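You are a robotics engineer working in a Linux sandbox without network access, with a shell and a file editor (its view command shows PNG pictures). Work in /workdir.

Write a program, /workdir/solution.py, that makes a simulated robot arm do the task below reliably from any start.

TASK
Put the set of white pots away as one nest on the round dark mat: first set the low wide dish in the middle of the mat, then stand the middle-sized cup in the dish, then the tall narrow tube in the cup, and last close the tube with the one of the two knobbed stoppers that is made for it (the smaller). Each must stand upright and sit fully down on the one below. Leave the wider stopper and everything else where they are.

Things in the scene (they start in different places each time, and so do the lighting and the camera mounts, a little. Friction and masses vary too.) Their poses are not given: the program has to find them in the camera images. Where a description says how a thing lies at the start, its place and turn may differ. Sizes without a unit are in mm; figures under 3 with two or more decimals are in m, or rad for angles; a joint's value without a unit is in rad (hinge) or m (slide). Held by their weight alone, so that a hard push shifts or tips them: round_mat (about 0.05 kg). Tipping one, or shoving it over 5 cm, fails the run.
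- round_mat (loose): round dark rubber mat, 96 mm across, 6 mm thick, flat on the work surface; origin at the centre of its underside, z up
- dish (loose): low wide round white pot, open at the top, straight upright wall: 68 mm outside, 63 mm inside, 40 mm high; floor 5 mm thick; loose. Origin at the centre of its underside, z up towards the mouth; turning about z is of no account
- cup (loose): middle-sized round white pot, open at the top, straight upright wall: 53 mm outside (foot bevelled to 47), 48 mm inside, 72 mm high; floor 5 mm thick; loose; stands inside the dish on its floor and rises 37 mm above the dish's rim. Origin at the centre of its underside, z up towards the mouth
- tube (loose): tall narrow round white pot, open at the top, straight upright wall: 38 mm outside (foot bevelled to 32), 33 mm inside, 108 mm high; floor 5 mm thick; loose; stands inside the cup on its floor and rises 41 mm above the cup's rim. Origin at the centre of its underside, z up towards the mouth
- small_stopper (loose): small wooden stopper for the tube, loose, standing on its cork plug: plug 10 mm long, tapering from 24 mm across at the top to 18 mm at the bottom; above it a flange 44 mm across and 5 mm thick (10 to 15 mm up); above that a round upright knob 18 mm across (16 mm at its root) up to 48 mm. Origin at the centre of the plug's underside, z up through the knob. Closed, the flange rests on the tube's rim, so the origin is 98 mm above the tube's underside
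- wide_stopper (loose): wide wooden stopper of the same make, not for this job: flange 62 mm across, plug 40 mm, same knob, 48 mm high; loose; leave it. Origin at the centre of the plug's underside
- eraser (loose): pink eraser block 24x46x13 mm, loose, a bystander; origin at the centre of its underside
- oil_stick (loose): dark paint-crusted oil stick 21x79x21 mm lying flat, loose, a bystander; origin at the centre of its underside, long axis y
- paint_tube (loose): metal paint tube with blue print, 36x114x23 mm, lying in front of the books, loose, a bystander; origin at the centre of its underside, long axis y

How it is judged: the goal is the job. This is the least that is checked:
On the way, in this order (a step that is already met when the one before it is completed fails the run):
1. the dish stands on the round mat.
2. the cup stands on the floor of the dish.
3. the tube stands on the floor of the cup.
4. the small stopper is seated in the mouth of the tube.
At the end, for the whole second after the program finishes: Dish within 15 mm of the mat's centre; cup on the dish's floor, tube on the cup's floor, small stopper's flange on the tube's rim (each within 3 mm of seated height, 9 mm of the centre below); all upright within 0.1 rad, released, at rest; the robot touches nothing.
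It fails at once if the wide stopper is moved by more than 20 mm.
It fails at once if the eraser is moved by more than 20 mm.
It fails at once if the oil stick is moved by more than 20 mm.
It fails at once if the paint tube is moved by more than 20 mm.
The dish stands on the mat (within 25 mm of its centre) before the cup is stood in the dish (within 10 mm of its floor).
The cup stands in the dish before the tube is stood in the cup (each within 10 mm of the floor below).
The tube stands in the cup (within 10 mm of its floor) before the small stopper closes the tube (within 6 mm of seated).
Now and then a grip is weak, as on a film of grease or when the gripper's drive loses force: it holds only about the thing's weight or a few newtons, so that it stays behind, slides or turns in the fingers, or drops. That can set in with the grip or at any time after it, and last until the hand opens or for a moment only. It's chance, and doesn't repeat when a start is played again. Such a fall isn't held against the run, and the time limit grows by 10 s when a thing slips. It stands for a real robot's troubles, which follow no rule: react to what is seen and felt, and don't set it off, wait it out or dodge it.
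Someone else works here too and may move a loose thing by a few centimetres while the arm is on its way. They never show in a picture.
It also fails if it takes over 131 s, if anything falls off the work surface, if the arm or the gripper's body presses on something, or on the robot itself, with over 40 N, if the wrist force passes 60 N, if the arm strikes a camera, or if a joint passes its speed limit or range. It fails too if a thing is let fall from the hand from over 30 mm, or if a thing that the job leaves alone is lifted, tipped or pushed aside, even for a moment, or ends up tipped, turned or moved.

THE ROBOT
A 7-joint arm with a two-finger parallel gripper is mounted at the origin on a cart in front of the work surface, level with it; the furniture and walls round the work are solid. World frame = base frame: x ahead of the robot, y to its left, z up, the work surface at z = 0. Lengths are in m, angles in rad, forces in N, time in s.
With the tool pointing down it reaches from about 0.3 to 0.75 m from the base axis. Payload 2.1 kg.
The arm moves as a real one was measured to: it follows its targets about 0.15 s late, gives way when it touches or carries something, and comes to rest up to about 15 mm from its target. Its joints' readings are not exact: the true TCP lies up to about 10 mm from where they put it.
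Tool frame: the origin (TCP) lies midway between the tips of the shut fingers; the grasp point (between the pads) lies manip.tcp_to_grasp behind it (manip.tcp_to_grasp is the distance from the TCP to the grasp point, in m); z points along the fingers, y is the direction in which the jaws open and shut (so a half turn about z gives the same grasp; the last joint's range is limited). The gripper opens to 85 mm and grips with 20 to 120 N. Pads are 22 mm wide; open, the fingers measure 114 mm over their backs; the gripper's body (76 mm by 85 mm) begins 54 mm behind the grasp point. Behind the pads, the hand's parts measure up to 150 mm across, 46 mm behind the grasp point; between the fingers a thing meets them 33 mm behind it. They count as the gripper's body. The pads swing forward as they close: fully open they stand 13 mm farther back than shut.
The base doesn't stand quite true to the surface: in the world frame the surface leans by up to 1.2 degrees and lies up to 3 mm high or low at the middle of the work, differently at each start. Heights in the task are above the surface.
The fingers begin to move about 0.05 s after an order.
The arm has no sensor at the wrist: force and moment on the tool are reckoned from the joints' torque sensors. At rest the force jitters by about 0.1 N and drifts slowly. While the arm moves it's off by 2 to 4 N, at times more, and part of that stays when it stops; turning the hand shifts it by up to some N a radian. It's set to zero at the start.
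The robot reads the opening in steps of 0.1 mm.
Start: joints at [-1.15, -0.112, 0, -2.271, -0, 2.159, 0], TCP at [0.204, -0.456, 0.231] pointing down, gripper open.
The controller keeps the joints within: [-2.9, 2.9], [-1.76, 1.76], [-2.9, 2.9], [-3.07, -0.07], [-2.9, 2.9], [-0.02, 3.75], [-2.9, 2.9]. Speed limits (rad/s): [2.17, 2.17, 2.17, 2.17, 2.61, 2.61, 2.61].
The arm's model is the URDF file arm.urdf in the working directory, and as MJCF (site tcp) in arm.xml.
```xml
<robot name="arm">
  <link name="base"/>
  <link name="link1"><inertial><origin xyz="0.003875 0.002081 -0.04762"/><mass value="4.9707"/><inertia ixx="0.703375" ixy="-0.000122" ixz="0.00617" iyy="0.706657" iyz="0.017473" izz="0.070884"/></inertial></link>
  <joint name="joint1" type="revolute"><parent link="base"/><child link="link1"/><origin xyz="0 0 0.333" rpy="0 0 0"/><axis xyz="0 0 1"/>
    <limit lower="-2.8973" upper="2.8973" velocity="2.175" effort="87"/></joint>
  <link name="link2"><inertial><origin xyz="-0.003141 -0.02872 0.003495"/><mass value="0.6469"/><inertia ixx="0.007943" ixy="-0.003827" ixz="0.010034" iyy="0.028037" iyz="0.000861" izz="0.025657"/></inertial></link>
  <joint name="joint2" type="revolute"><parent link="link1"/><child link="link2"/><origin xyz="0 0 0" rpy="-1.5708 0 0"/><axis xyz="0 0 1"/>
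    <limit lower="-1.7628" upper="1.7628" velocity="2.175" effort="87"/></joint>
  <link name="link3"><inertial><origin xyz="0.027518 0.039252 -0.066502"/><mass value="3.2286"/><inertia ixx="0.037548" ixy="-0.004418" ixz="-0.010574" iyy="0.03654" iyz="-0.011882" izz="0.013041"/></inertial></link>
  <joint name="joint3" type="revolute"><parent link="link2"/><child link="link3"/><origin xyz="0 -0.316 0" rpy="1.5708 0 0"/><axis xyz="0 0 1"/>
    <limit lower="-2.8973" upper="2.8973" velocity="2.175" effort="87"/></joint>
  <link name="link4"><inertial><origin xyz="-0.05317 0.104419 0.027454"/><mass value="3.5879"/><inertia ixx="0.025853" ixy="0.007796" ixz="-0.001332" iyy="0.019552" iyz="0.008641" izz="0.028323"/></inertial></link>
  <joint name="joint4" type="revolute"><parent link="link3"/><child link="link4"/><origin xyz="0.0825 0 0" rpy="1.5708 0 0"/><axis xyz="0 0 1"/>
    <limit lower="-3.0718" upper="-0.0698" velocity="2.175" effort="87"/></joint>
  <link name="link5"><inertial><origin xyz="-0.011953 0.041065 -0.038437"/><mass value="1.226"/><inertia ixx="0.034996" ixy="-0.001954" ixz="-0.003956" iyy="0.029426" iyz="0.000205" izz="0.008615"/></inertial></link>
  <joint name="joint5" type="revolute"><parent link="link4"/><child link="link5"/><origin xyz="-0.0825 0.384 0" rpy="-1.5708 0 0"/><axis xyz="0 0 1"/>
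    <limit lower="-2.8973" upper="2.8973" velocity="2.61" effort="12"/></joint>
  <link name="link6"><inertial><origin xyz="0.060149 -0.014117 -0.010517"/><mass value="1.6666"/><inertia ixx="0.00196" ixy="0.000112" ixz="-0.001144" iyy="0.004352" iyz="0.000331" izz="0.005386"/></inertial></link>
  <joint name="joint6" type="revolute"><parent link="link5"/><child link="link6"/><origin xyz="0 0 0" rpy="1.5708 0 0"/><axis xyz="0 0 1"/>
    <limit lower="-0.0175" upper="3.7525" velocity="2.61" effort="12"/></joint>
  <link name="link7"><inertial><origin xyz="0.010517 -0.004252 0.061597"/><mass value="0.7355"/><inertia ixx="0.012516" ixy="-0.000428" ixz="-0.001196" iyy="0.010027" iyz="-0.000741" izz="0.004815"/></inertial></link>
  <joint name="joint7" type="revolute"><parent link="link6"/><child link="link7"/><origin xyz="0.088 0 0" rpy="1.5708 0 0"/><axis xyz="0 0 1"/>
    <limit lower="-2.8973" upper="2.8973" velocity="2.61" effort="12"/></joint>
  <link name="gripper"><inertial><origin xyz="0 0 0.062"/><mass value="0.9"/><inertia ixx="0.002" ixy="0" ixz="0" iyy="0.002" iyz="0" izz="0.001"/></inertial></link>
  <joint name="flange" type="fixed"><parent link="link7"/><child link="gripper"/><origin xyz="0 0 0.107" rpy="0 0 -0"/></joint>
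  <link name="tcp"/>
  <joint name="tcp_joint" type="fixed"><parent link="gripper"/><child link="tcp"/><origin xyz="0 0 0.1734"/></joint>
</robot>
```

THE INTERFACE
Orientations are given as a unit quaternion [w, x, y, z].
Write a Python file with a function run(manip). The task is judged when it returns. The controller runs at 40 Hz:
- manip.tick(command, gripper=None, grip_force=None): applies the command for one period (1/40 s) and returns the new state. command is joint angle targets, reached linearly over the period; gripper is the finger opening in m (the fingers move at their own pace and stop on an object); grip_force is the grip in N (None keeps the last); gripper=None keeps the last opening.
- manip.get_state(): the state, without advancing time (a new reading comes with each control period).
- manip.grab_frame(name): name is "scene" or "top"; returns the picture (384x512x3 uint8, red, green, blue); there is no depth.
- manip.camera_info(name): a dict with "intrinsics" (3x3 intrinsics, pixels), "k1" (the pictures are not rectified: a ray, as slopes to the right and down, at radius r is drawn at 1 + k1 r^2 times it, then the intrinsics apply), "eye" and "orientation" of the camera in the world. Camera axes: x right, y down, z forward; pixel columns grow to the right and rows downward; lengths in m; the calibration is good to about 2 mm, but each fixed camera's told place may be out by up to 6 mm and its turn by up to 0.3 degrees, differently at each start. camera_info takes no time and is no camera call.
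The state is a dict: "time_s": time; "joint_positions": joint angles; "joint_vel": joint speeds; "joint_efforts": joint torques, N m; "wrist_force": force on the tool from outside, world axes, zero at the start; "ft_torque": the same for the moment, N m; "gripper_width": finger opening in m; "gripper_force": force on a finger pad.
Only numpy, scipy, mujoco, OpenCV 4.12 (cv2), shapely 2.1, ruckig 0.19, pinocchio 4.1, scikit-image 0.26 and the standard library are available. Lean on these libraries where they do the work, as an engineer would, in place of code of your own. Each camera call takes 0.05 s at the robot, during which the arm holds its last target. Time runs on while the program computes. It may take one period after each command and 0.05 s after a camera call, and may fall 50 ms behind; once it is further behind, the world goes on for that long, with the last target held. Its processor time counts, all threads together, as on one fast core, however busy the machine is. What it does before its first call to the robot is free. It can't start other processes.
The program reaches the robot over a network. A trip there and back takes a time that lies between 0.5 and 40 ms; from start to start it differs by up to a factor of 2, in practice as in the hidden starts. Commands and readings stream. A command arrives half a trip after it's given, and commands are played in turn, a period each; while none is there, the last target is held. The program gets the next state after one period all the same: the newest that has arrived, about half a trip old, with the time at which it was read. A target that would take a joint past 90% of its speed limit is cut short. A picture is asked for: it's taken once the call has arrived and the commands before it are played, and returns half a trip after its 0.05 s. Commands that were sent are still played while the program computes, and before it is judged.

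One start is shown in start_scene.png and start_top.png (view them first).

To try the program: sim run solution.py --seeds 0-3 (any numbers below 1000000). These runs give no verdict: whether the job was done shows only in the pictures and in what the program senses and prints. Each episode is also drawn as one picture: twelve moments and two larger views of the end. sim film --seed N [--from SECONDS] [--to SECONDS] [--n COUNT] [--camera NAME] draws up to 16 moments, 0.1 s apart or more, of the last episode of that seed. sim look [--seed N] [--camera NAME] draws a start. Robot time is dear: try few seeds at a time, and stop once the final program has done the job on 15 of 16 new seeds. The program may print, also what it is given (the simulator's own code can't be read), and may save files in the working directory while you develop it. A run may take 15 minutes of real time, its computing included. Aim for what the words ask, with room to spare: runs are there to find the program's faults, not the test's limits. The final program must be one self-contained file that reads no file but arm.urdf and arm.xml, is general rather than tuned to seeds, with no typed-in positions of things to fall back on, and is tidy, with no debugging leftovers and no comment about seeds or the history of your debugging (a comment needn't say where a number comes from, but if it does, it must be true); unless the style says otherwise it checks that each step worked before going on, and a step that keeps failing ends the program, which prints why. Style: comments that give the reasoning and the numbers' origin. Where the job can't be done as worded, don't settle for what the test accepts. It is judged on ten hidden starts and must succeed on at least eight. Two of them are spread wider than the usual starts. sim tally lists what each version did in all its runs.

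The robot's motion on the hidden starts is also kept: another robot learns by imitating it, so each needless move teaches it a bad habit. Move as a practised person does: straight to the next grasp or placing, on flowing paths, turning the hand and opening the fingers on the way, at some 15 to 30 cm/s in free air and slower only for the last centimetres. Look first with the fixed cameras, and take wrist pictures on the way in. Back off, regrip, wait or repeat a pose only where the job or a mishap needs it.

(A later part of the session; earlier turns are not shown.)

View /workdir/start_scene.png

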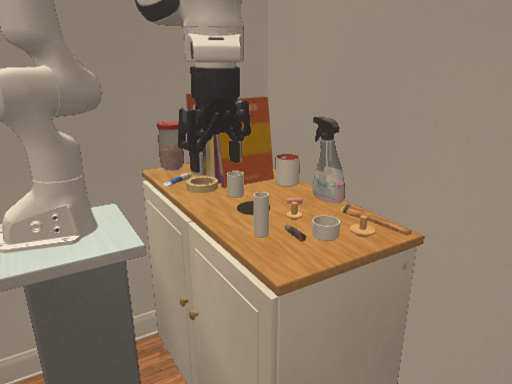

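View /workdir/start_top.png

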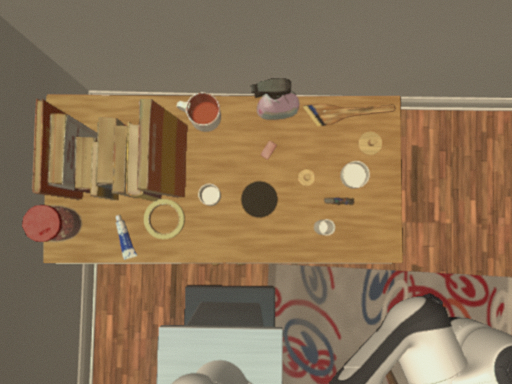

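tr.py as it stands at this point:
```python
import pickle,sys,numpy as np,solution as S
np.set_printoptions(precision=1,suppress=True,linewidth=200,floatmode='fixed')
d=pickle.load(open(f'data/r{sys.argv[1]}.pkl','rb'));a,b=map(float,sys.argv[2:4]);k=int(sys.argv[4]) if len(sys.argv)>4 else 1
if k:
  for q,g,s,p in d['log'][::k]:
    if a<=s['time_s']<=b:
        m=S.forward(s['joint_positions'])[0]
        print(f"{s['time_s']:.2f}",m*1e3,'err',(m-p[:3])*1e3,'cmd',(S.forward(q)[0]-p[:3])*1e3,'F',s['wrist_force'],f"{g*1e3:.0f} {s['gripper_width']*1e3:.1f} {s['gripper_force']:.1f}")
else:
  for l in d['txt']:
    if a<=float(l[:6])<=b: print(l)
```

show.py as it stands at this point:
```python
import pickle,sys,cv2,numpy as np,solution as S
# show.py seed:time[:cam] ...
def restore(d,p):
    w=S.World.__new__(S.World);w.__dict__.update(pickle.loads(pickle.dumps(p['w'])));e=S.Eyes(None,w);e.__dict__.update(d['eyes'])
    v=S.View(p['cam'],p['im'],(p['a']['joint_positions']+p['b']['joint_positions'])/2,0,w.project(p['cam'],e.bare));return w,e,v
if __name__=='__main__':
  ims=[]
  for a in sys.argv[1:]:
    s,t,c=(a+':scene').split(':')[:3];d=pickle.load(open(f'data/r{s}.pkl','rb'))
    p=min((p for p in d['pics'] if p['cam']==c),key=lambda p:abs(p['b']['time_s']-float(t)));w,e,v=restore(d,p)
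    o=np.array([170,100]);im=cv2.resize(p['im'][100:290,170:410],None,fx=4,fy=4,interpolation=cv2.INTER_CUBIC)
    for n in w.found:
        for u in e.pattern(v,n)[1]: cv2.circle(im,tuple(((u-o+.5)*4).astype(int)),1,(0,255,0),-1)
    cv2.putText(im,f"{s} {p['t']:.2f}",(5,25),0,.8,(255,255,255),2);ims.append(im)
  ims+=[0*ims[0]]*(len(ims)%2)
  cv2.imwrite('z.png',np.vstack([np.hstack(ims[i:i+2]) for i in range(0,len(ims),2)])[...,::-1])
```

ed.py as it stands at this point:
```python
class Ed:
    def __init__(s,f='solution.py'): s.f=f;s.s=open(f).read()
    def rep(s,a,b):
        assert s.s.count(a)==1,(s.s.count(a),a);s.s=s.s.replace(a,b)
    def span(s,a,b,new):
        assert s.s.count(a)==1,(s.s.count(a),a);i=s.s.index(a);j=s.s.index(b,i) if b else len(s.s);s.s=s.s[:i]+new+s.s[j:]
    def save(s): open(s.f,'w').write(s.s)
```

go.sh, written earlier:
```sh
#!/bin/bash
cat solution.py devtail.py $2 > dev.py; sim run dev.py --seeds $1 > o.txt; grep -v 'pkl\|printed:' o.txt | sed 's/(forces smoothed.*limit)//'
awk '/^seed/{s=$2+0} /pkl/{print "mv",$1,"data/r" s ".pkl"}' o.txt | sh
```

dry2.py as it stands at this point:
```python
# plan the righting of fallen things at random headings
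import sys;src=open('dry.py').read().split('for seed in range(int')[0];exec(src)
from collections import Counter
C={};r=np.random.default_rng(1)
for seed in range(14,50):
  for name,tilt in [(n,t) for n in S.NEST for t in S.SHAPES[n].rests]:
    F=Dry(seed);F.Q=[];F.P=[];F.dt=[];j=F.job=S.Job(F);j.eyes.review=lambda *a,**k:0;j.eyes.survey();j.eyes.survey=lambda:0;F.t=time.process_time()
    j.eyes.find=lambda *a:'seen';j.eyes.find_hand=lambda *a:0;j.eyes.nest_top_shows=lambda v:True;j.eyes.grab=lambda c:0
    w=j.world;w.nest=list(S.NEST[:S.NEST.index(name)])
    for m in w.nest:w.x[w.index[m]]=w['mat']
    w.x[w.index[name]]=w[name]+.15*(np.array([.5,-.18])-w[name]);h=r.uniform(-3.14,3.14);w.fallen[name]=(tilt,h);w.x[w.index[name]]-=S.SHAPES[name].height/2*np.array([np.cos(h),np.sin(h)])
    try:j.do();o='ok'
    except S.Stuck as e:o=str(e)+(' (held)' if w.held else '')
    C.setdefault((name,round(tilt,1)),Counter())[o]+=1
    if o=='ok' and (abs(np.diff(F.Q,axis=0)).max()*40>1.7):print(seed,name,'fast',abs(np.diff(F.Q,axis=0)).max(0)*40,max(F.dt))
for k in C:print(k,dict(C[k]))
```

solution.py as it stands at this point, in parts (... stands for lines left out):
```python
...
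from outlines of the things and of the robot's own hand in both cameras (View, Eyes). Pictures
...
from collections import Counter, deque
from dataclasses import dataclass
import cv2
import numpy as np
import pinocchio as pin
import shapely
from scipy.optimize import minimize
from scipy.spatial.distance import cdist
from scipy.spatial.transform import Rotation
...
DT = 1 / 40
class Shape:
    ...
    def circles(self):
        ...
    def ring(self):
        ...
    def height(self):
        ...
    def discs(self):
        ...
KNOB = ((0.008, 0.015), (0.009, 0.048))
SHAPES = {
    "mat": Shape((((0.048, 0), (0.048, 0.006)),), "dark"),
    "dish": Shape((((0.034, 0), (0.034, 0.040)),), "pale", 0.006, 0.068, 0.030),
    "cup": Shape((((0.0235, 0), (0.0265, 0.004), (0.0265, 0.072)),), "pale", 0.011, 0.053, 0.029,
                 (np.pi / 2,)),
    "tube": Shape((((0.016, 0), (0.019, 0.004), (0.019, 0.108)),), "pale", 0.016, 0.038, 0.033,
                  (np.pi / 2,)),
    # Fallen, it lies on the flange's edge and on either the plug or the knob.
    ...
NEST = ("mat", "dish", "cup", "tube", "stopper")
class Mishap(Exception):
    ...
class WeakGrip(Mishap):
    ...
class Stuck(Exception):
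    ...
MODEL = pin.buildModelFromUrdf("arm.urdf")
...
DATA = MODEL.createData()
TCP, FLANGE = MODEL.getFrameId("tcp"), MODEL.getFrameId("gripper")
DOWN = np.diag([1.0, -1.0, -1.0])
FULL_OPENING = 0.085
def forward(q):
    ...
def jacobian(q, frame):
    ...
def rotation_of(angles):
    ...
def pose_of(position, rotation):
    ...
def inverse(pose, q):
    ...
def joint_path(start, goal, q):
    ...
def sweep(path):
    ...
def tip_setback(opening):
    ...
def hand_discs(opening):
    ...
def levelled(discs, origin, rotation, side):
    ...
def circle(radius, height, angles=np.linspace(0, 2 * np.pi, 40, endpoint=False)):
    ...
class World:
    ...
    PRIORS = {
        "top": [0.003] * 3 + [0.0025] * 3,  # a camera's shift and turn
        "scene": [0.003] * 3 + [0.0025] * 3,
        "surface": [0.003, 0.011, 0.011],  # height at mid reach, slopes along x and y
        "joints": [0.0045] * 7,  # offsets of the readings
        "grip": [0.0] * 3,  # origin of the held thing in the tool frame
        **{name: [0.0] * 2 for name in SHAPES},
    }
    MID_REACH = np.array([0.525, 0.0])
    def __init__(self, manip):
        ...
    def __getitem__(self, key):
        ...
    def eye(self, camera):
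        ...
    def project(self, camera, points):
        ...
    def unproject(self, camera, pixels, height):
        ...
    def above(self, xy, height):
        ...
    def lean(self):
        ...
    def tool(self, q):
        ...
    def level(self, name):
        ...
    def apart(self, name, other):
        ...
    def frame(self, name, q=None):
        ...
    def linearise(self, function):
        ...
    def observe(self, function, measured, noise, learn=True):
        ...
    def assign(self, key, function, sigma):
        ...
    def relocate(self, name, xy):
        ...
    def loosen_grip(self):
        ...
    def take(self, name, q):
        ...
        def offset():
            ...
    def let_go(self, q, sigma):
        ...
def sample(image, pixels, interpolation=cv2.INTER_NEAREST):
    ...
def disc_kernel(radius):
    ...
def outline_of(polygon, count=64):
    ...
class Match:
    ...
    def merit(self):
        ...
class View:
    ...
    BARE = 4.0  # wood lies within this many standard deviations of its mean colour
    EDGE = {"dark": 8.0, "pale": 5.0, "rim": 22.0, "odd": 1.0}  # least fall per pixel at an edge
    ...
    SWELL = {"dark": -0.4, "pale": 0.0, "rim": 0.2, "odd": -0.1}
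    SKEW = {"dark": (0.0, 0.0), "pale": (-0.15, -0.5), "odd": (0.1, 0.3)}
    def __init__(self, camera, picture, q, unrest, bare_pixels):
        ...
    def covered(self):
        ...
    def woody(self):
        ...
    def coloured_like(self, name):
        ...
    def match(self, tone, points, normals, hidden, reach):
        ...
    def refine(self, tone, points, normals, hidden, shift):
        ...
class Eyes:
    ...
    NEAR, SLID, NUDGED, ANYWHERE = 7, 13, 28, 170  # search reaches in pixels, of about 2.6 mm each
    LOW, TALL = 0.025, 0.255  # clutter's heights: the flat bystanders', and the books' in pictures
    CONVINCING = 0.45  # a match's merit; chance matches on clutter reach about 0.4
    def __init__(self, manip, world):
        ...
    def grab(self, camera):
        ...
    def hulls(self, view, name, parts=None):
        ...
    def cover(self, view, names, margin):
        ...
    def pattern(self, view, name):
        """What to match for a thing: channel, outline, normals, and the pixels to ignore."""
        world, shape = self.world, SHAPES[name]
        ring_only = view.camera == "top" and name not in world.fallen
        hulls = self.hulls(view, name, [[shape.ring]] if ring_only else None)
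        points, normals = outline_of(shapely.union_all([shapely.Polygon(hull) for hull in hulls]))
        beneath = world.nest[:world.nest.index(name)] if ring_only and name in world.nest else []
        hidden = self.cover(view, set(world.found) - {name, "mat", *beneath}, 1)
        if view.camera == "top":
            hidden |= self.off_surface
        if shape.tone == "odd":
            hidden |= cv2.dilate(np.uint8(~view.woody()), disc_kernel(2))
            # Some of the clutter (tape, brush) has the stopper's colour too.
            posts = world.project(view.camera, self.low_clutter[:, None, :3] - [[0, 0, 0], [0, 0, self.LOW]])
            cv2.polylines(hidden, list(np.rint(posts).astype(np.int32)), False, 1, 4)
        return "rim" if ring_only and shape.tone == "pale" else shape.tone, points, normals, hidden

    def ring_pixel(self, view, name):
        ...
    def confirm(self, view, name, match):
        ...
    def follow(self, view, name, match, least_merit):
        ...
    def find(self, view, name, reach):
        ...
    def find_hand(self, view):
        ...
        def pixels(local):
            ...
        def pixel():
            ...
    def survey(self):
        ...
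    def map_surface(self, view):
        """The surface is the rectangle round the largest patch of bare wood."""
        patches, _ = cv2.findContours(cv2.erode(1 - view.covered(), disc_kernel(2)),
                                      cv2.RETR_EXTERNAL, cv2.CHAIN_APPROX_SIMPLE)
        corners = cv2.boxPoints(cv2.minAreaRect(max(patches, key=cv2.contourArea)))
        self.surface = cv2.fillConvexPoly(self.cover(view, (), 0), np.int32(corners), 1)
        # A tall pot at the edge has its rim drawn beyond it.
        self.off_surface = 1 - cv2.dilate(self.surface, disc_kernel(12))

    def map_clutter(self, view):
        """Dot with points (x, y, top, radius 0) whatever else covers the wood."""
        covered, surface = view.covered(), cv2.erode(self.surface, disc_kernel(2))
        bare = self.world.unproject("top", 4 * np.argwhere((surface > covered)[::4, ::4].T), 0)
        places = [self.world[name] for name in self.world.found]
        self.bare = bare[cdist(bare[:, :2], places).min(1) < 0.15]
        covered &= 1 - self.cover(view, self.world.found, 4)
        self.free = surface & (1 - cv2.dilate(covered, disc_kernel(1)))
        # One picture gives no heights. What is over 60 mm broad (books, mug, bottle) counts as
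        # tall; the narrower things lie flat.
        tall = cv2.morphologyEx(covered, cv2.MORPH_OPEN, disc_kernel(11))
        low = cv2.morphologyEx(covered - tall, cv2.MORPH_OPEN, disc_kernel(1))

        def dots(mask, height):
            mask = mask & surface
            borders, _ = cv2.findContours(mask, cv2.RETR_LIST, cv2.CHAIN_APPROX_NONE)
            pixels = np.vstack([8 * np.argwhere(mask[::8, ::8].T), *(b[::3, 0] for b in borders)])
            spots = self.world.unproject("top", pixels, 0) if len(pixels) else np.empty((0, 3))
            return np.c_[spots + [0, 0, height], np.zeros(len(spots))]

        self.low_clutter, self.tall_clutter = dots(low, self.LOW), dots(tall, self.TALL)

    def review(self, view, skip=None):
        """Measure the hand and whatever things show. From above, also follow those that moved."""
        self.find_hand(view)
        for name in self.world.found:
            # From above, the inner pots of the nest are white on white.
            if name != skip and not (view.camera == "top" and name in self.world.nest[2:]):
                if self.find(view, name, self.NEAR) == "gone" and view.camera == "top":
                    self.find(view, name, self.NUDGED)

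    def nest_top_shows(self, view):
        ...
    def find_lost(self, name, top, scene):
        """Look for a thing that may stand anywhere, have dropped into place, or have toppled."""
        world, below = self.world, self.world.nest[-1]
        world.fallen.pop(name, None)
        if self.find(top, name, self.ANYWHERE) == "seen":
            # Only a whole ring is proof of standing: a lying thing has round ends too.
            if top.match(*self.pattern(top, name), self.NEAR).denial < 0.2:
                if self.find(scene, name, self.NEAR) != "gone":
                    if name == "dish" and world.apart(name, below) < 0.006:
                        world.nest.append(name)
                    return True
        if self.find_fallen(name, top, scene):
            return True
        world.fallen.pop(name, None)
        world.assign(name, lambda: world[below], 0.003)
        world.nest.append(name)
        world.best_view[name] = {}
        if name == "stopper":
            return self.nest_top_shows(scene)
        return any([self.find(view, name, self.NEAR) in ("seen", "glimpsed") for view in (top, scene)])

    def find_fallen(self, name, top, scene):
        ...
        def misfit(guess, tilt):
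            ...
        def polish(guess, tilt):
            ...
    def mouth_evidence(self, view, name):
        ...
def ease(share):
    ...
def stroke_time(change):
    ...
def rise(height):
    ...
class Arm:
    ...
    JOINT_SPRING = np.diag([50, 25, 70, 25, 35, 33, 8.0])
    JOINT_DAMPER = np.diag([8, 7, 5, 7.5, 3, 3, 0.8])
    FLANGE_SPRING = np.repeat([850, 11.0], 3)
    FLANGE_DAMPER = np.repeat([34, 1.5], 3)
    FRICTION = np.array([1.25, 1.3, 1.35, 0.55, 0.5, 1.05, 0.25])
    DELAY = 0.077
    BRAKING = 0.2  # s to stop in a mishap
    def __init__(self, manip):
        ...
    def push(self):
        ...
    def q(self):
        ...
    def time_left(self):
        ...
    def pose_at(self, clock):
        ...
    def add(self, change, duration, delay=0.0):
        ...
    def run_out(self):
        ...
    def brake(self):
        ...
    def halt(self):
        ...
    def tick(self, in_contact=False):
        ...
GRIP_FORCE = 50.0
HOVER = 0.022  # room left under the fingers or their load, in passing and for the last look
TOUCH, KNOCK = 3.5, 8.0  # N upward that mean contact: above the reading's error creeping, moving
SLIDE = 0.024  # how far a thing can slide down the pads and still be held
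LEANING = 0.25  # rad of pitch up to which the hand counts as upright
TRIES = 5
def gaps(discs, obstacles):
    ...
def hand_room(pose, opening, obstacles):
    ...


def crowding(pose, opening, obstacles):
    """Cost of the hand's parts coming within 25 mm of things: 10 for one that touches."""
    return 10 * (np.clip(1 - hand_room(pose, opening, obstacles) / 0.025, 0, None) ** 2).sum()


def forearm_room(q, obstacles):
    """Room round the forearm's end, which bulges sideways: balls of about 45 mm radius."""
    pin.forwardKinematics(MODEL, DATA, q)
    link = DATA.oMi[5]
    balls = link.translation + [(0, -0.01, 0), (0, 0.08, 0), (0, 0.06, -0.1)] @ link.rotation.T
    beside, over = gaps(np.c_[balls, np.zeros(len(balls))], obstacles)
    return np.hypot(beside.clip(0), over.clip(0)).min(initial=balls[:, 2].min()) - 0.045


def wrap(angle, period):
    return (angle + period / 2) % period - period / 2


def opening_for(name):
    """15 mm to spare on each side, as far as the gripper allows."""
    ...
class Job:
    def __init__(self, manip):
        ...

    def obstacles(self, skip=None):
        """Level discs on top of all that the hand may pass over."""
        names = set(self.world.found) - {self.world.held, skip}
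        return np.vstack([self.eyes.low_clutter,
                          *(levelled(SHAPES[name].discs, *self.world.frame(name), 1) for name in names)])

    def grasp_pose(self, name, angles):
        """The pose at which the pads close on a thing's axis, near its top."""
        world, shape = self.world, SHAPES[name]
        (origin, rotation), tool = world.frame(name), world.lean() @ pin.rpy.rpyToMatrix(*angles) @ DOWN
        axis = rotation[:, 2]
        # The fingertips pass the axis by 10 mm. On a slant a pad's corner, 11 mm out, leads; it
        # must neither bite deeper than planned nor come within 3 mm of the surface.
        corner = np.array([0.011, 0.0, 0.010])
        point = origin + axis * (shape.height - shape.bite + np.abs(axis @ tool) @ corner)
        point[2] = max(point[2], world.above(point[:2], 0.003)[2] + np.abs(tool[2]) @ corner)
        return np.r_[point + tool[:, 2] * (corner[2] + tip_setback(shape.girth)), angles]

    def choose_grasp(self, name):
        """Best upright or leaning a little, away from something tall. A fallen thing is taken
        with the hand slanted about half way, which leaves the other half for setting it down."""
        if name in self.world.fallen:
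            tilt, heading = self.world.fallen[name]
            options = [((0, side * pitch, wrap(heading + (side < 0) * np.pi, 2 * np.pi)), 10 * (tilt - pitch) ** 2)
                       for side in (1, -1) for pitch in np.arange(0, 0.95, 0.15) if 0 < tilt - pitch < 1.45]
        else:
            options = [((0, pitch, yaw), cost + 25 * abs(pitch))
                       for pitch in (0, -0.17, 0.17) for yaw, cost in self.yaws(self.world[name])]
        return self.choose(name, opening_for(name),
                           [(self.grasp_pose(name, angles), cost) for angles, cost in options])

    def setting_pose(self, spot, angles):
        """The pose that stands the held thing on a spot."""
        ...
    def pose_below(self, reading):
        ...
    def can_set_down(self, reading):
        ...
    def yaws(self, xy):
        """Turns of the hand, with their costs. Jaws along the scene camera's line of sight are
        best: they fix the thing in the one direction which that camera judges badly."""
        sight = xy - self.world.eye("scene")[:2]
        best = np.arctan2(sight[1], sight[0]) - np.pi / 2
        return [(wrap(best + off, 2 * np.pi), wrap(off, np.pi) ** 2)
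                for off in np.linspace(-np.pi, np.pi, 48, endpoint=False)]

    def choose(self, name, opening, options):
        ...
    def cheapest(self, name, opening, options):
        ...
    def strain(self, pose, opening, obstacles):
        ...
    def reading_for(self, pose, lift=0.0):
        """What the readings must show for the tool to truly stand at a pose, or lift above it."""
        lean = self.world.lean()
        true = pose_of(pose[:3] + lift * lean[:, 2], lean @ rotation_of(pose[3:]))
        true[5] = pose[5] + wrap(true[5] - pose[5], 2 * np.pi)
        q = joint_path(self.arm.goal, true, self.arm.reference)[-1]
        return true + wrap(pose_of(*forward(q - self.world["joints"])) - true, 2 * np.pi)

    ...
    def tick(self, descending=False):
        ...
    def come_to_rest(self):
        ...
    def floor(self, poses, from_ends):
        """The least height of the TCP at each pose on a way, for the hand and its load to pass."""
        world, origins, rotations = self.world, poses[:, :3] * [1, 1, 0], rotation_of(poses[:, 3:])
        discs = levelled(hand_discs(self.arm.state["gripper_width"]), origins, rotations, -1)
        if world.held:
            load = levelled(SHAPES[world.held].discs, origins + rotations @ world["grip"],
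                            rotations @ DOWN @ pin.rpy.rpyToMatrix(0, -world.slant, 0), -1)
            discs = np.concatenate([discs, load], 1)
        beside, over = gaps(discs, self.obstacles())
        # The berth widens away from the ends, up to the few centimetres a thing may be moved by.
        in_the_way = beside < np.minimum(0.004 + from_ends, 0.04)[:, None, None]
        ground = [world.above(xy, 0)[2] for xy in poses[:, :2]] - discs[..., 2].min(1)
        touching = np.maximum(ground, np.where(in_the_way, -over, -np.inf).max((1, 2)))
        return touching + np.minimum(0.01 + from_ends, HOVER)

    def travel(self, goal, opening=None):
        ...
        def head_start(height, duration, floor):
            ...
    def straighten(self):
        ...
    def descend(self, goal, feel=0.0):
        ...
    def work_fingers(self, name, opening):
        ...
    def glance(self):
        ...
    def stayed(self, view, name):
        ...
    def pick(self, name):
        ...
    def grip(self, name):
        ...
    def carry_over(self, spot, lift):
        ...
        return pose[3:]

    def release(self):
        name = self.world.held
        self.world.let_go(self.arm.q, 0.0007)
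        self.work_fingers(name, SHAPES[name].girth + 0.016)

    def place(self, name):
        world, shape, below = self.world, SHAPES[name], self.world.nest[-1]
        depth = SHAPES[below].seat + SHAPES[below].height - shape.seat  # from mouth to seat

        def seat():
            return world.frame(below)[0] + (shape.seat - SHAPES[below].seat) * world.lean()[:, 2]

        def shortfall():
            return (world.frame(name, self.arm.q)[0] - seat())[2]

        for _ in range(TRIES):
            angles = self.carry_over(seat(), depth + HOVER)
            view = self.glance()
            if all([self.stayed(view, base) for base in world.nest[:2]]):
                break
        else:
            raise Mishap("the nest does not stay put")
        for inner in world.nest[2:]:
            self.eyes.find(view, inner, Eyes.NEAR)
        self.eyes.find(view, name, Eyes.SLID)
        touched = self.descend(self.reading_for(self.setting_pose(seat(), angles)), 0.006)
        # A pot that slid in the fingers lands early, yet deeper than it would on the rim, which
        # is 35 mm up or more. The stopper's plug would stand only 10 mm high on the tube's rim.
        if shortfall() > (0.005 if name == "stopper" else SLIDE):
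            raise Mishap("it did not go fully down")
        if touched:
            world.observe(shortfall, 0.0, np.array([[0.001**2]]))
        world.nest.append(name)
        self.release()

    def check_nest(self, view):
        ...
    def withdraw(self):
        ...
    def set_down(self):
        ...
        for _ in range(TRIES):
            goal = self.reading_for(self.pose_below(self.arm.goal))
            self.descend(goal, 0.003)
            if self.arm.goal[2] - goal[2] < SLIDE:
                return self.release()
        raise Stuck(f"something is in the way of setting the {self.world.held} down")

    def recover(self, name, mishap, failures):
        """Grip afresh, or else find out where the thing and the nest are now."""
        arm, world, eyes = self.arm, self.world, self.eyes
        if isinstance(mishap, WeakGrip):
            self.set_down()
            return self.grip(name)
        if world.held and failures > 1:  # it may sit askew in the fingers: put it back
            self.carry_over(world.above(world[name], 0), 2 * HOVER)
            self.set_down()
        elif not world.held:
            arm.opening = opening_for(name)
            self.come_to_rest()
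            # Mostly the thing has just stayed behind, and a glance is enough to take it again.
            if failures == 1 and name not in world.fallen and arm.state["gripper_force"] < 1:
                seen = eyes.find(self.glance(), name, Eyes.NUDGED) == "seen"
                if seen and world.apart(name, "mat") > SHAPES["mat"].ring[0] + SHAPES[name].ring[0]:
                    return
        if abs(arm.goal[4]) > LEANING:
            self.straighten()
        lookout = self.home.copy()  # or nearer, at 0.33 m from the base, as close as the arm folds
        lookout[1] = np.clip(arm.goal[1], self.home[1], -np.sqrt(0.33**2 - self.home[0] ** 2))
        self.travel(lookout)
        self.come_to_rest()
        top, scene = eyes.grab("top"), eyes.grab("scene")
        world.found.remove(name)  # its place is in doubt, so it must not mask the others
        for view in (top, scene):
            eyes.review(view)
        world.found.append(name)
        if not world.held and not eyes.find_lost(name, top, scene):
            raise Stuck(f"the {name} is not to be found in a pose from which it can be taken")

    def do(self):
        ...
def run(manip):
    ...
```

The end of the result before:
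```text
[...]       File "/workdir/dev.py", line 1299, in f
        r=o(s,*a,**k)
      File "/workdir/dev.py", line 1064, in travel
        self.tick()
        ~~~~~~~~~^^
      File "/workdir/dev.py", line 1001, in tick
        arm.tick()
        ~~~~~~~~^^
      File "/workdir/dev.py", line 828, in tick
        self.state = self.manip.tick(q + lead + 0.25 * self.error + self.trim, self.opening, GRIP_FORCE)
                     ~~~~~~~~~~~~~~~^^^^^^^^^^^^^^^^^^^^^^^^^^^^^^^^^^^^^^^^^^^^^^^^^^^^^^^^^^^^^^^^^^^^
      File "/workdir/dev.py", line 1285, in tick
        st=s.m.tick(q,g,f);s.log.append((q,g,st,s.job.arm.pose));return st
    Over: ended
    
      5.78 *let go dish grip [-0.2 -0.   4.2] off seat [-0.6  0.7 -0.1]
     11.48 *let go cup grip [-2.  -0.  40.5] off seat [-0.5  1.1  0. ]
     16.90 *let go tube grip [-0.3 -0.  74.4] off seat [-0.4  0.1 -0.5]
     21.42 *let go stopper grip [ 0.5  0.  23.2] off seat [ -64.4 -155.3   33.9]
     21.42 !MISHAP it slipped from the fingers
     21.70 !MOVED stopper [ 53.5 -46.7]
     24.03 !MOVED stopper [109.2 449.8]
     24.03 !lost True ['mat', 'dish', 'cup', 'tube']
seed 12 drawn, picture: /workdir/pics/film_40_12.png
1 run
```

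```bash
cd /workdir; cp data/r12.pkl data/rf12.pkl; python tr.py 12 21 27 0; python show.py 12:23.95:top 12:24.03; sim film --seed 12 --from 21 --to 26.7 --n 12
```

View /workdir/z.png

```text
 21.42 *let go stopper grip [ 0.5  0.  23.2] off seat [ -64.4 -155.3   33.9]
 21.42 !MISHAP it slipped from the fingers
 21.70     scene HAND 1.0 0.0 [0. 0.] tcp err [-0.7  4.7 -3.2]
 21.70 !MOVED stopper [ 53.5 -46.7]
 21.70     scene stopper 28 gone 0.47 0.33 [27.2  2.7] [ 530.4 -216.4]
 21.70 travel [ 2.04e-01 -2.59e-01  2.31e-01  0.00e+00  1.00e-03 -1.15e+00]
 23.97     top HAND 0.62 0.0 [-0.9 -0.1] tcp err [ 0.5  2.6 -2.3]
 23.97     top mat 7 seen 1.0 0.0 [-0.1 -0.2] [594.9 -64.7]
 23.97     top dish 7 seen 0.7 0.0 [-0.1  0.4] [596.3 -62.5]
 23.97     top wide stopper 7 seen 1.0 0.0 [ 0.  -0.1] [437.9  27.3]
 23.97     scene HAND 1.0 0.0 [-0.1 -0.3] tcp err [ 0.6  2.5 -2.3]
 23.97     scene mat 7 seen 0.64 0.0 [ 0. -0.] [595.1 -64.8]
 23.97     scene dish 7 seen 0.72 0.0 [ 0.1 -0.3] [596.5 -62.6]
 23.97     scene cup 7 hidden 0.17 0.02 [0.3 6.3] [596.6 -61.9]
 23.97     scene tube 7 glimpsed 0.25 0.0 [-0.4  0.1] [594.9 -61.2]
 23.97     scene wide stopper 7 seen 0.7 0.0 [-0.1  0.1] [438.1  27.2]
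 24.03     rejected
 24.03 !MOVED stopper [109.2 449.8]
 24.03     top stopper 170 seen 0.58 0.0 [-168.3  -45.7] [639.8 233.2]
 24.03     scene stopper 7 hidden 0.09 0.0 [-0.7  1.9] [639.8 233.2]
 24.03 !lost True ['mat', 'dish', 'cup', 'tube']
 24.08 travel [ 6.430e-01  2.300e-01  7.400e-02 -2.100e-02 -1.000e-03  1.077e+00]
picture: /workdir/pics/part_1_12.png
```

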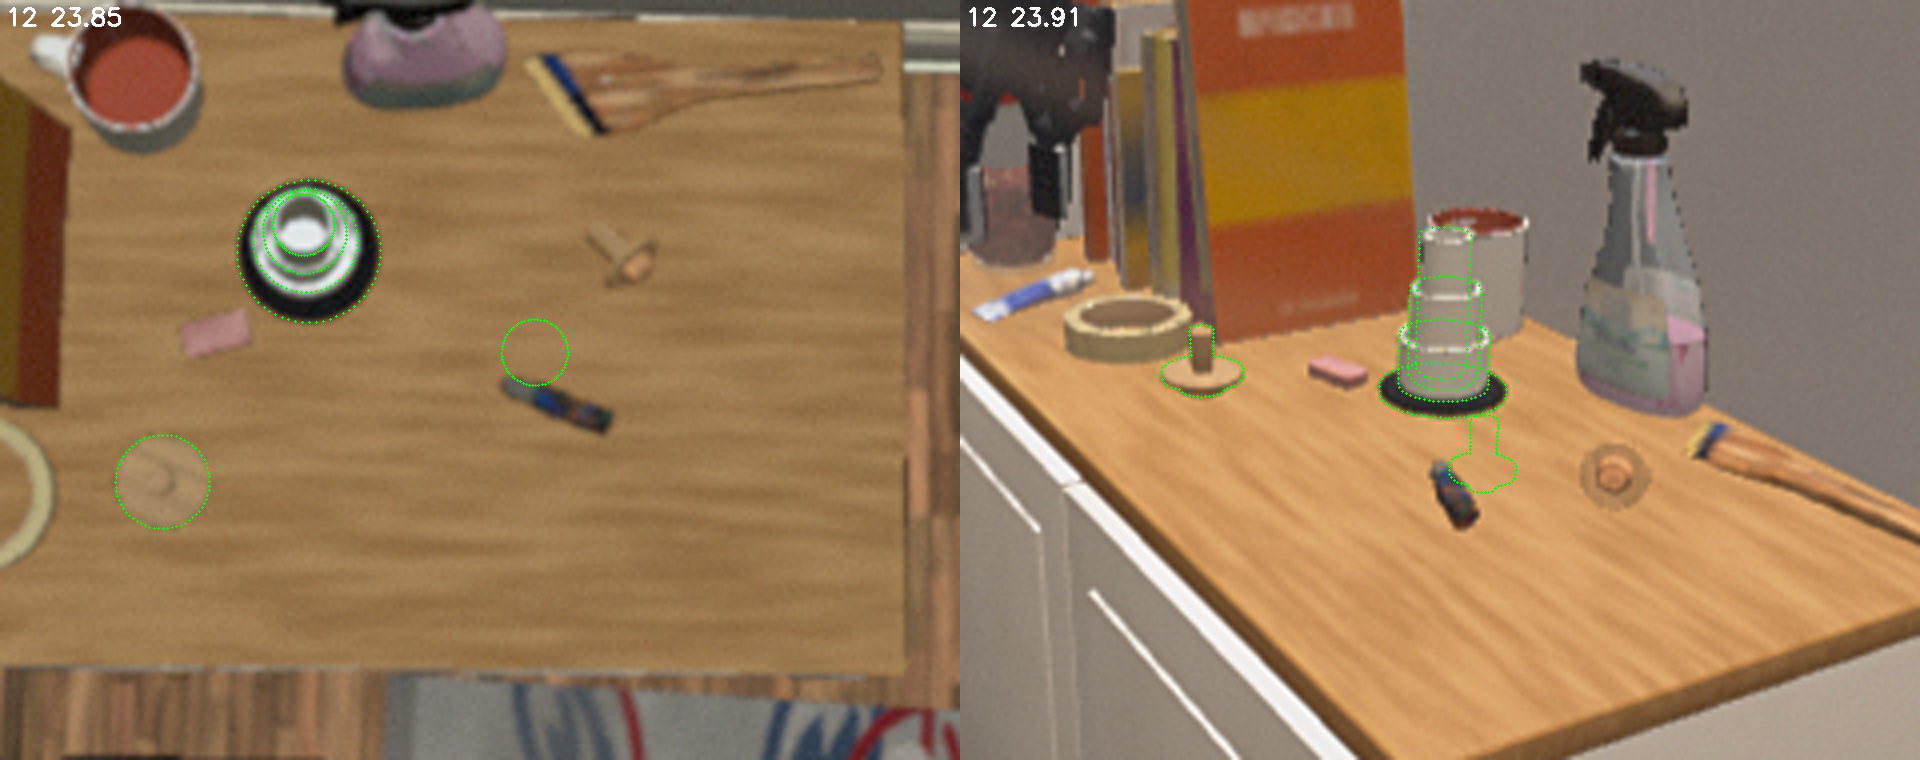

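```bash
cd /workdir; python - <<'E'
from ed import Ed
e=Ed()
e.span("        # A tall pot at the edge","    def map_clutter",'''        # Things are looked for up to a little beyond it, as a tall pot at the edge has its rim
        # drawn there, but not on anything broader than the mat, such as the books.
        broad = cv2.morphologyEx(view.covered() & self.surface, cv2.MORPH_OPEN, np.ones((48, 48)))
        self.barred = broad | (1 - cv2.dilate(self.surface, disc_kernel(12)))

''')
e.rep("hidden |= self.off_surface","hidden |= self.barred")
e.span('''        if self.find(top, name, self.ANYWHERE) == "seen":''',"        if self.find_fallen",'''        # Only a nearly whole ring is proof of standing: a lying thing has round parts too.
        if (self.find(top, name, self.ANYWHERE) == "seen"
                and top.refine(*self.pattern(top, name), np.zeros(2)).merit > 0.6
                and self.find(scene, name, self.NEAR) != "gone"):
            if name == "dish" and world.apart(name, below) < 0.006:
                world.nest.append(name)
            return True
''')
e.span("        corner = np.array([0.011","    def choose_grasp",'''        across, _, along = axis @ tool
        lead = 0.011 * abs(across) + max(-0.010 * along, 0.028 * along)
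        point = origin + axis * (shape.height - shape.bite + lead)
        point[2] = max(point[2], world.above(point[:2], 0.003)[2] + np.abs(tool[2]) @ [0.011, 0, 0.010])
        return np.r_[point + tool[:, 2] * (0.010 + tip_setback(shape.girth)), angles]

''')
e.span("        # The fingertips pass the axis","        across, _, along",'''        # From that point a pad reaches 10 mm forward, 28 mm back and 11 mm to each side. Its
        # leading corner must neither bite deeper than planned nor come within 3 mm of the surface.
''')
e.span("    def choose_grasp","        else:\n            options = [((0, pitch",'''    def choose_grasp(self, name):
        """A standing thing is taken from above, leaning a little if something tall is near.
        A fallen one is taken with the hand slanted about half way towards its top, which leaves
        the other half for standing it up; failing that, from above, to be turned round."""
        if name in self.world.fallen:
            tilt, heading = self.world.fallen[name]
            pitches = [0.0] + [share * min(tilt, np.pi / 2) for share in (0.4, 0.5, 0.6)]
            options = [((0, side * pitch, wrap(heading + half_turn)), 10 * (tilt - pitch) ** 2)
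                       for pitch in pitches for side, half_turn in ((1, 0), (-1, np.pi))]
''')
e.rep("def wrap(angle, period):","def wrap(angle, period=2 * np.pi):")
e.s=e.s.replace(", 2 * np.pi), wrap(off","), wrap(off").replace("pose[5], 2 * np.pi)","pose[5])").replace("- true, 2 * np.pi)","- true)")
e.span('''    """Cost of the hand's parts''',"def forearm_room",'''    """Cost of the hand's parts coming within 25 mm of things: 10 for one that touches. Tall
    clutter is mapped as upright though it may lean away, so only a deep overlap rules a pose out."""
    room = hand_room(pose, opening, obstacles)
    return 10 * (np.clip(1 - room / 0.025, 0, None) ** 2).sum() if room.min() > -0.02 else np.inf


''')
e.rep('''    def recover(self''','''    def turn_round(self, name):
        """Lay a fallen thing down with its top towards the arm's starting place, which is free,
        so that a slanted hand can get at it from there."""
        arm, world = self.arm, self.world
        side, tilt = -np.sign(world.slant), abs(world.slant)
        here = world.tool(arm.q)[0]
        height = here[2] - world.above(here[:2], 0)[2]
        obstacles, options = np.vstack([self.obstacles(), self.eyes.tall_clutter]), []
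        for xy in (here[:2], *self.eyes.bare[::7, :2]):
            heading = np.arctan2(*(self.home[:2] - xy)[::-1])
            pose = np.r_[world.above(xy, height), 0, 0, wrap(heading + (side < 0) * np.pi)]
            load = self.load_discs(pose[:3], rotation_of(pose[3:]))
            if gaps(load, obstacles)[0].min() > 0.01 and self.eyes.well_on_surface(load[:, :3]):
                slanted = pose + [0, 0, 0, 0, side * np.pi / 4, 0]
                options.append((pose, 10 * np.linalg.norm(xy - here[:2])
                                + crowding(slanted, opening_for(name), obstacles)))
        pose = self.choose(name, opening_for(name), options)
        self.travel(self.reading_for(pose, HOVER))
        self.descend(self.reading_for(pose), 0.002)
        world.fallen[name] = (tilt, wrap(pose[5] + (side < 0) * np.pi))
        self.release()

    def recover(self''')
e.rep('''    def place(self, name):
        world, shape, below = self.world, SHAPES[name], self.world.nest[-1]
''','''    def place(self, name):
        world, shape, below = self.world, SHAPES[name], self.world.nest[-1]
        if abs(world.slant) > STEEPEST:
            raise Mishap("it lay where it could not be stood up")
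''')
e.rep('''        if world.held and failures > 1:''','''        if world.held and abs(world.slant) > STEEPEST:
            return self.turn_round(name)
        if world.held and failures > 1:''')
e.rep("TRIES = 5","STEEPEST = 1.45  # rad of pitch beyond which the hand would lie level with the nest\nTRIES = 6")
e.span("            load = levelled(SHAPES[world.held].discs","        beside, over = gaps(discs","            discs = np.concatenate([discs, self.load_discs(origins, rotations)], 1)\n")
e.rep("    def grasp_pose(",'''    def load_discs(self, origin, rotation):
        """Level discs under the held thing, for one or many poses of the tool."""
        world = self.world
        return levelled(SHAPES[world.held].discs, origin + rotation @ world["grip"],
                        rotation @ DOWN @ pin.rpy.rpyToMatrix(0, -world.slant, 0), -1)

    def grasp_pose(''')
e.rep("    def review(",'''    def well_on_surface(self, points):
        """Whether all points lie at least some 5 cm inside the surface's edge."""
        return sample(self.inland, self.world.project("top", points)).all()

    def review(''')
e.rep("        # Things are looked for up","        self.inland = cv2.erode(self.surface, np.ones((39, 39)))\n        # Things are looked for up")
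e.save()
s=open('dry2.py').read().replace("    C.setdefault","    if o!='ok':print(seed,name,o,w[name],w.fallen,round(w.slant,2),w['mat'])\n    C.setdefault");open('dry2.py','w').write(s)
E
OMP_NUM_THREADS=1 python dry2.py; python offline.py | tail -n +15 | head -8
```

```text
14 tube fast [0.65 1.19 0.   0.55 2.13 0.84 2.08] 0.108319375
17 stopper no pose for the stopper is within reach (held) [ 0.6  -0.32] {} -1.16 [0.61 0.02]
34 stopper no pose for the stopper is within reach [ 0.62 -0.11] {'stopper': (np.float64(1.946067149650854), -1.810682616424834)} 0.0 [ 0.55 -0.11]
37 tube no pose for the tube is within reach [ 0.56 -0.01] {'tube': (1.5707963267948966, -3.10342154272188)} 0.0 [ 0.49 -0.09]
41 tube fast [0.78 0.84 0.   0.8  1.8  0.72 1.89] 0.0511504190000025
45 cup 6 tries with the cup failed; in the last, it lay where it could not be stood up (held) [0.6  0.06] {} -1.57 [ 0.47 -0.26]
46 cup no pose for the cup is within reach [ 0.59 -0.15] {'cup': (1.5707963267948966, -1.357695249430857)} 0.0 [ 0.6  -0.06]
49 stopper no pose for the stopper is within reach (held) [ 0.61 -0.25] {} -1.32 [ 0.58 -0.03]
('cup', 1.6) {'ok': 34, '6 tries with the cup failed; in the last, it lay where it could not be stood up (held)': 1, 'no pose for the cup is within reach': 1}
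('tube', 1.6) {'ok': 35, 'no pose for the tube is within reach': 1}
('stopper', np.float64(0.7)) {'ok': 36}
('stopper', np.float64(1.9)) {'ok': 33, 'no pose for the stopper is within reach (held)': 2, 'no pose for the stopper is within reach': 1}
('top', 'mat') 80 [  0.98   1.     0.    39.76 -37.4 ] [  0.94   0.98   0.   -35.56] [  0.99   1.     0.   118.31  11.49]
('top', 'dish') 80 [  0.95   1.     0.    41.13 -34.  ] [  0.73   0.89   0.   -43.08] [  0.98   1.     0.11 129.37  20.08]
('top', 'cup') 80 [  0.95   1.     0.    35.3  -37.34] [  0.91   0.97   0.   -53.41] [  0.98   1.     0.03 138.54  25.18]
('top', 'tube') 80 [  0.95   1.     0.    43.27 -34.51] [  0.86   0.95   0.   -55.59] [  0.98   1.     0.03 143.27  32.  ]
('top', 'stopper') 80 [  0.91   0.99   0.01  45.18 -34.35] [  0.52   0.8    0.   -51.67] [  0.99   1.     0.2  140.93  25.23]
('top', 'wide stopper') 80 [  0.91   0.98   0.02  44.18 -34.06] [  0.55   0.8    0.   -42.77] [  0.99   1.     0.2  128.23  30.28]
('scene', 'mat') 16 [ 0.9   0.91  0.01 -0.9  -0.17] [ 0.56  0.64  0.   -4.48] [1.   1.   0.08 2.55 2.05]
('scene', 'dish') 20 [ 0.8   0.83  0.01 -0.3   0.07] [ 0.57  0.58  0.   -4.54] [0.99 1.   0.11 1.57 1.73]
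```

```bash
cd /workdir; ./go.sh 12 inj_stopper.py | grep -v '^      File\|~~'; for n in tube cup; do cat > inj_$n.py <<E
_I={'n':0}
def _inject(s,g):
    j=s.job
    if _I['n']==0 and j.world.held=='$n' and np.linalg.norm(j.arm.pose[:2]-j.world['$n'])>.45*j.world.apart('$n','mat'): _I['n']=1
    if 0<_I['n']<7: _I['n']+=1;return SHAPES['$n'].girth+.006
    return g
E
done; ./go.sh 7 inj_tube.py | grep -v '^      File\|~~'
python - <<'E'
exec(open('/workdir/offline.py').read().split('last=[]')[0])
R=[]
for seed in range(80):
    j=S.Job(Fake(seed));j.eyes.review=lambda *a:0;j.eyes.survey();v=j.eyes.grab('top');p=j.eyes.pattern(v,'stopper');m=v.refine(*p,np.zeros(2));x,y=p[1].mean(0).astype(int)
    sl=np.s_[y-15:y+15,x-15:x+15];o=v.channels['odd'][sl];a=np.hstack([v.colour[sl],(o/np.percentile(o,90)*200).clip(0,255)[...,None].repeat(3,2)]).astype(np.uint8);a=cv2.resize(a,None,fx=8,fy=8,interpolation=0)
    for u in p[1]:cv2.circle(a,tuple(((u-[x-45,y-15]+.5)*8).astype(int)),1,(255,0,0))
    R.append((round(m.merit,2),seed,a))
R.sort(key=lambda r:r[0]);print([r[:2] for r in R[:9]]);cv2.imwrite('/workdir/z.png',np.vstack([np.hstack([r[2] for r in R[i:i+3]]) for i in(0,3)])[...,::-1])
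E
```

View /workdir/z.png

```text
seed 12: ran (47.98 s, 0.86 s of it while the program computed)
  peaks : {'wrist_N': 12.86, 'joint_speed': 0.56}
    The nest stands on the mat, closed with the small stopper.
      5.83 *let go dish grip [-0.3 -0.   4.2] off seat [-0.6  0.7 -0.1]
     11.53 *let go cup grip [-1.8 -0.  40.7] off seat [-0.5  1.2  0. ]
     16.98 *let go tube grip [-0.8  0.  74.6] off seat [-0.4 -0.  -0.6]
     21.49 *let go stopper grip [ 0.5  0.  23.3] off seat [ -64.4 -155.5   33.8]
     21.49 !MISHAP it slipped from the fingers
     21.77 !MOVED stopper [ 55.4 -52.8]
     22.78 !MOVED stopper [ 32.8 -17.5]
     22.78 !MISHAP the stopper is no longer where it was
     25.45 !MOVED stopper [-288.4  373.5]
     25.84 !MOVED stopper [0. 0.]
     25.84 !fallen True {}
     25.84 !lost True ['mat', 'dish', 'cup', 'tube', 'stopper']
     29.53 !MISHAP it lay where it could not be stood up
     33.03 *let go stopper grip [ 40.1  -0.  -22.3] off seat [  46.2 -177.2  -83.2]
     45.64 *let go stopper grip [27.8  0.  14.3] off seat [-2.5  0.6  0.3]
seed 12 drawn, picture: /workdir/pics/film_41_12.png
1 run
seed 7: ran (51.75 s, 0.81 s of it while the program computed)
  peaks : {'wrist_N': 18.01, 'joint_speed': 0.55}
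    Giving up: 6 tries with the tube failed; in the last, it did not go fully down.
      6.30 *let go dish grip [ 0.5 -0.1  4. ] off seat [-0.3  1.3  0.3]
     10.94 *let go cup grip [-1.5 -0.  40.6] off seat [-1.6  0.2  0.3]
     15.12 *let go tube grip [-0.7 -0.  74.2] off seat [-50.2  30.8  94.8]
     15.12 !MISHAP it slipped from the fingers
     15.39 !MOVED tube [30.  21.1]
     17.92 !MOVED tube [-34.4 -14.1]
     18.08 !mouth -1.8433794247848825
     18.08 !mouth -5.659390457283049
     18.08 !MOVED tube [0. 0.]
     18.08 !fallen True {}
     18.08 !lost True ['mat', 'dish', 'cup']
     21.38 !MISHAP it lay where it could not be stood up
     21.82 *let go tube grip [-86.2   0.  -10.1] off seat [-78.6  18.8  34.4]
     21.82 !MISHAP it slipped from the fingers
     24.46 !mouth -1.6318760691638796
     24.46 !mouth -6.15502596188207
     24.46 !MOVED tube [0. 0.]
     24.46 !fallen True {}
     24.46 !lost True ['mat', 'dish', 'cup']
     27.69 !MISHAP it lay where it could not be stood up
     30.89 *let go tube grip [-86.1   0.  -10.3] off seat [-77.4 -32.5   1.3]
     39.10 !MISHAP it did not go fully down
     41.23 *let go tube grip [-52.9  -0.5  64. ] off seat [-78.9 -34.8 -16.2]
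     45.48 !lost True ['mat', 'dish', 'cup']
     50.38 !MISHAP it did not go fully down
seed 7 drawn, picture: /workdir/pics/film_42_7.png
1 run
[(np.float64(0.58), 47), (np.float64(0.63), 7), (np.float64(0.75), 26), (np.float64(0.77), 67), (np.float64(0.79), 38), (np.float64(0.8), 75), (np.float64(0.81), 73), (np.float64(0.81), 79), (np.float64(0.82), 36)]
```

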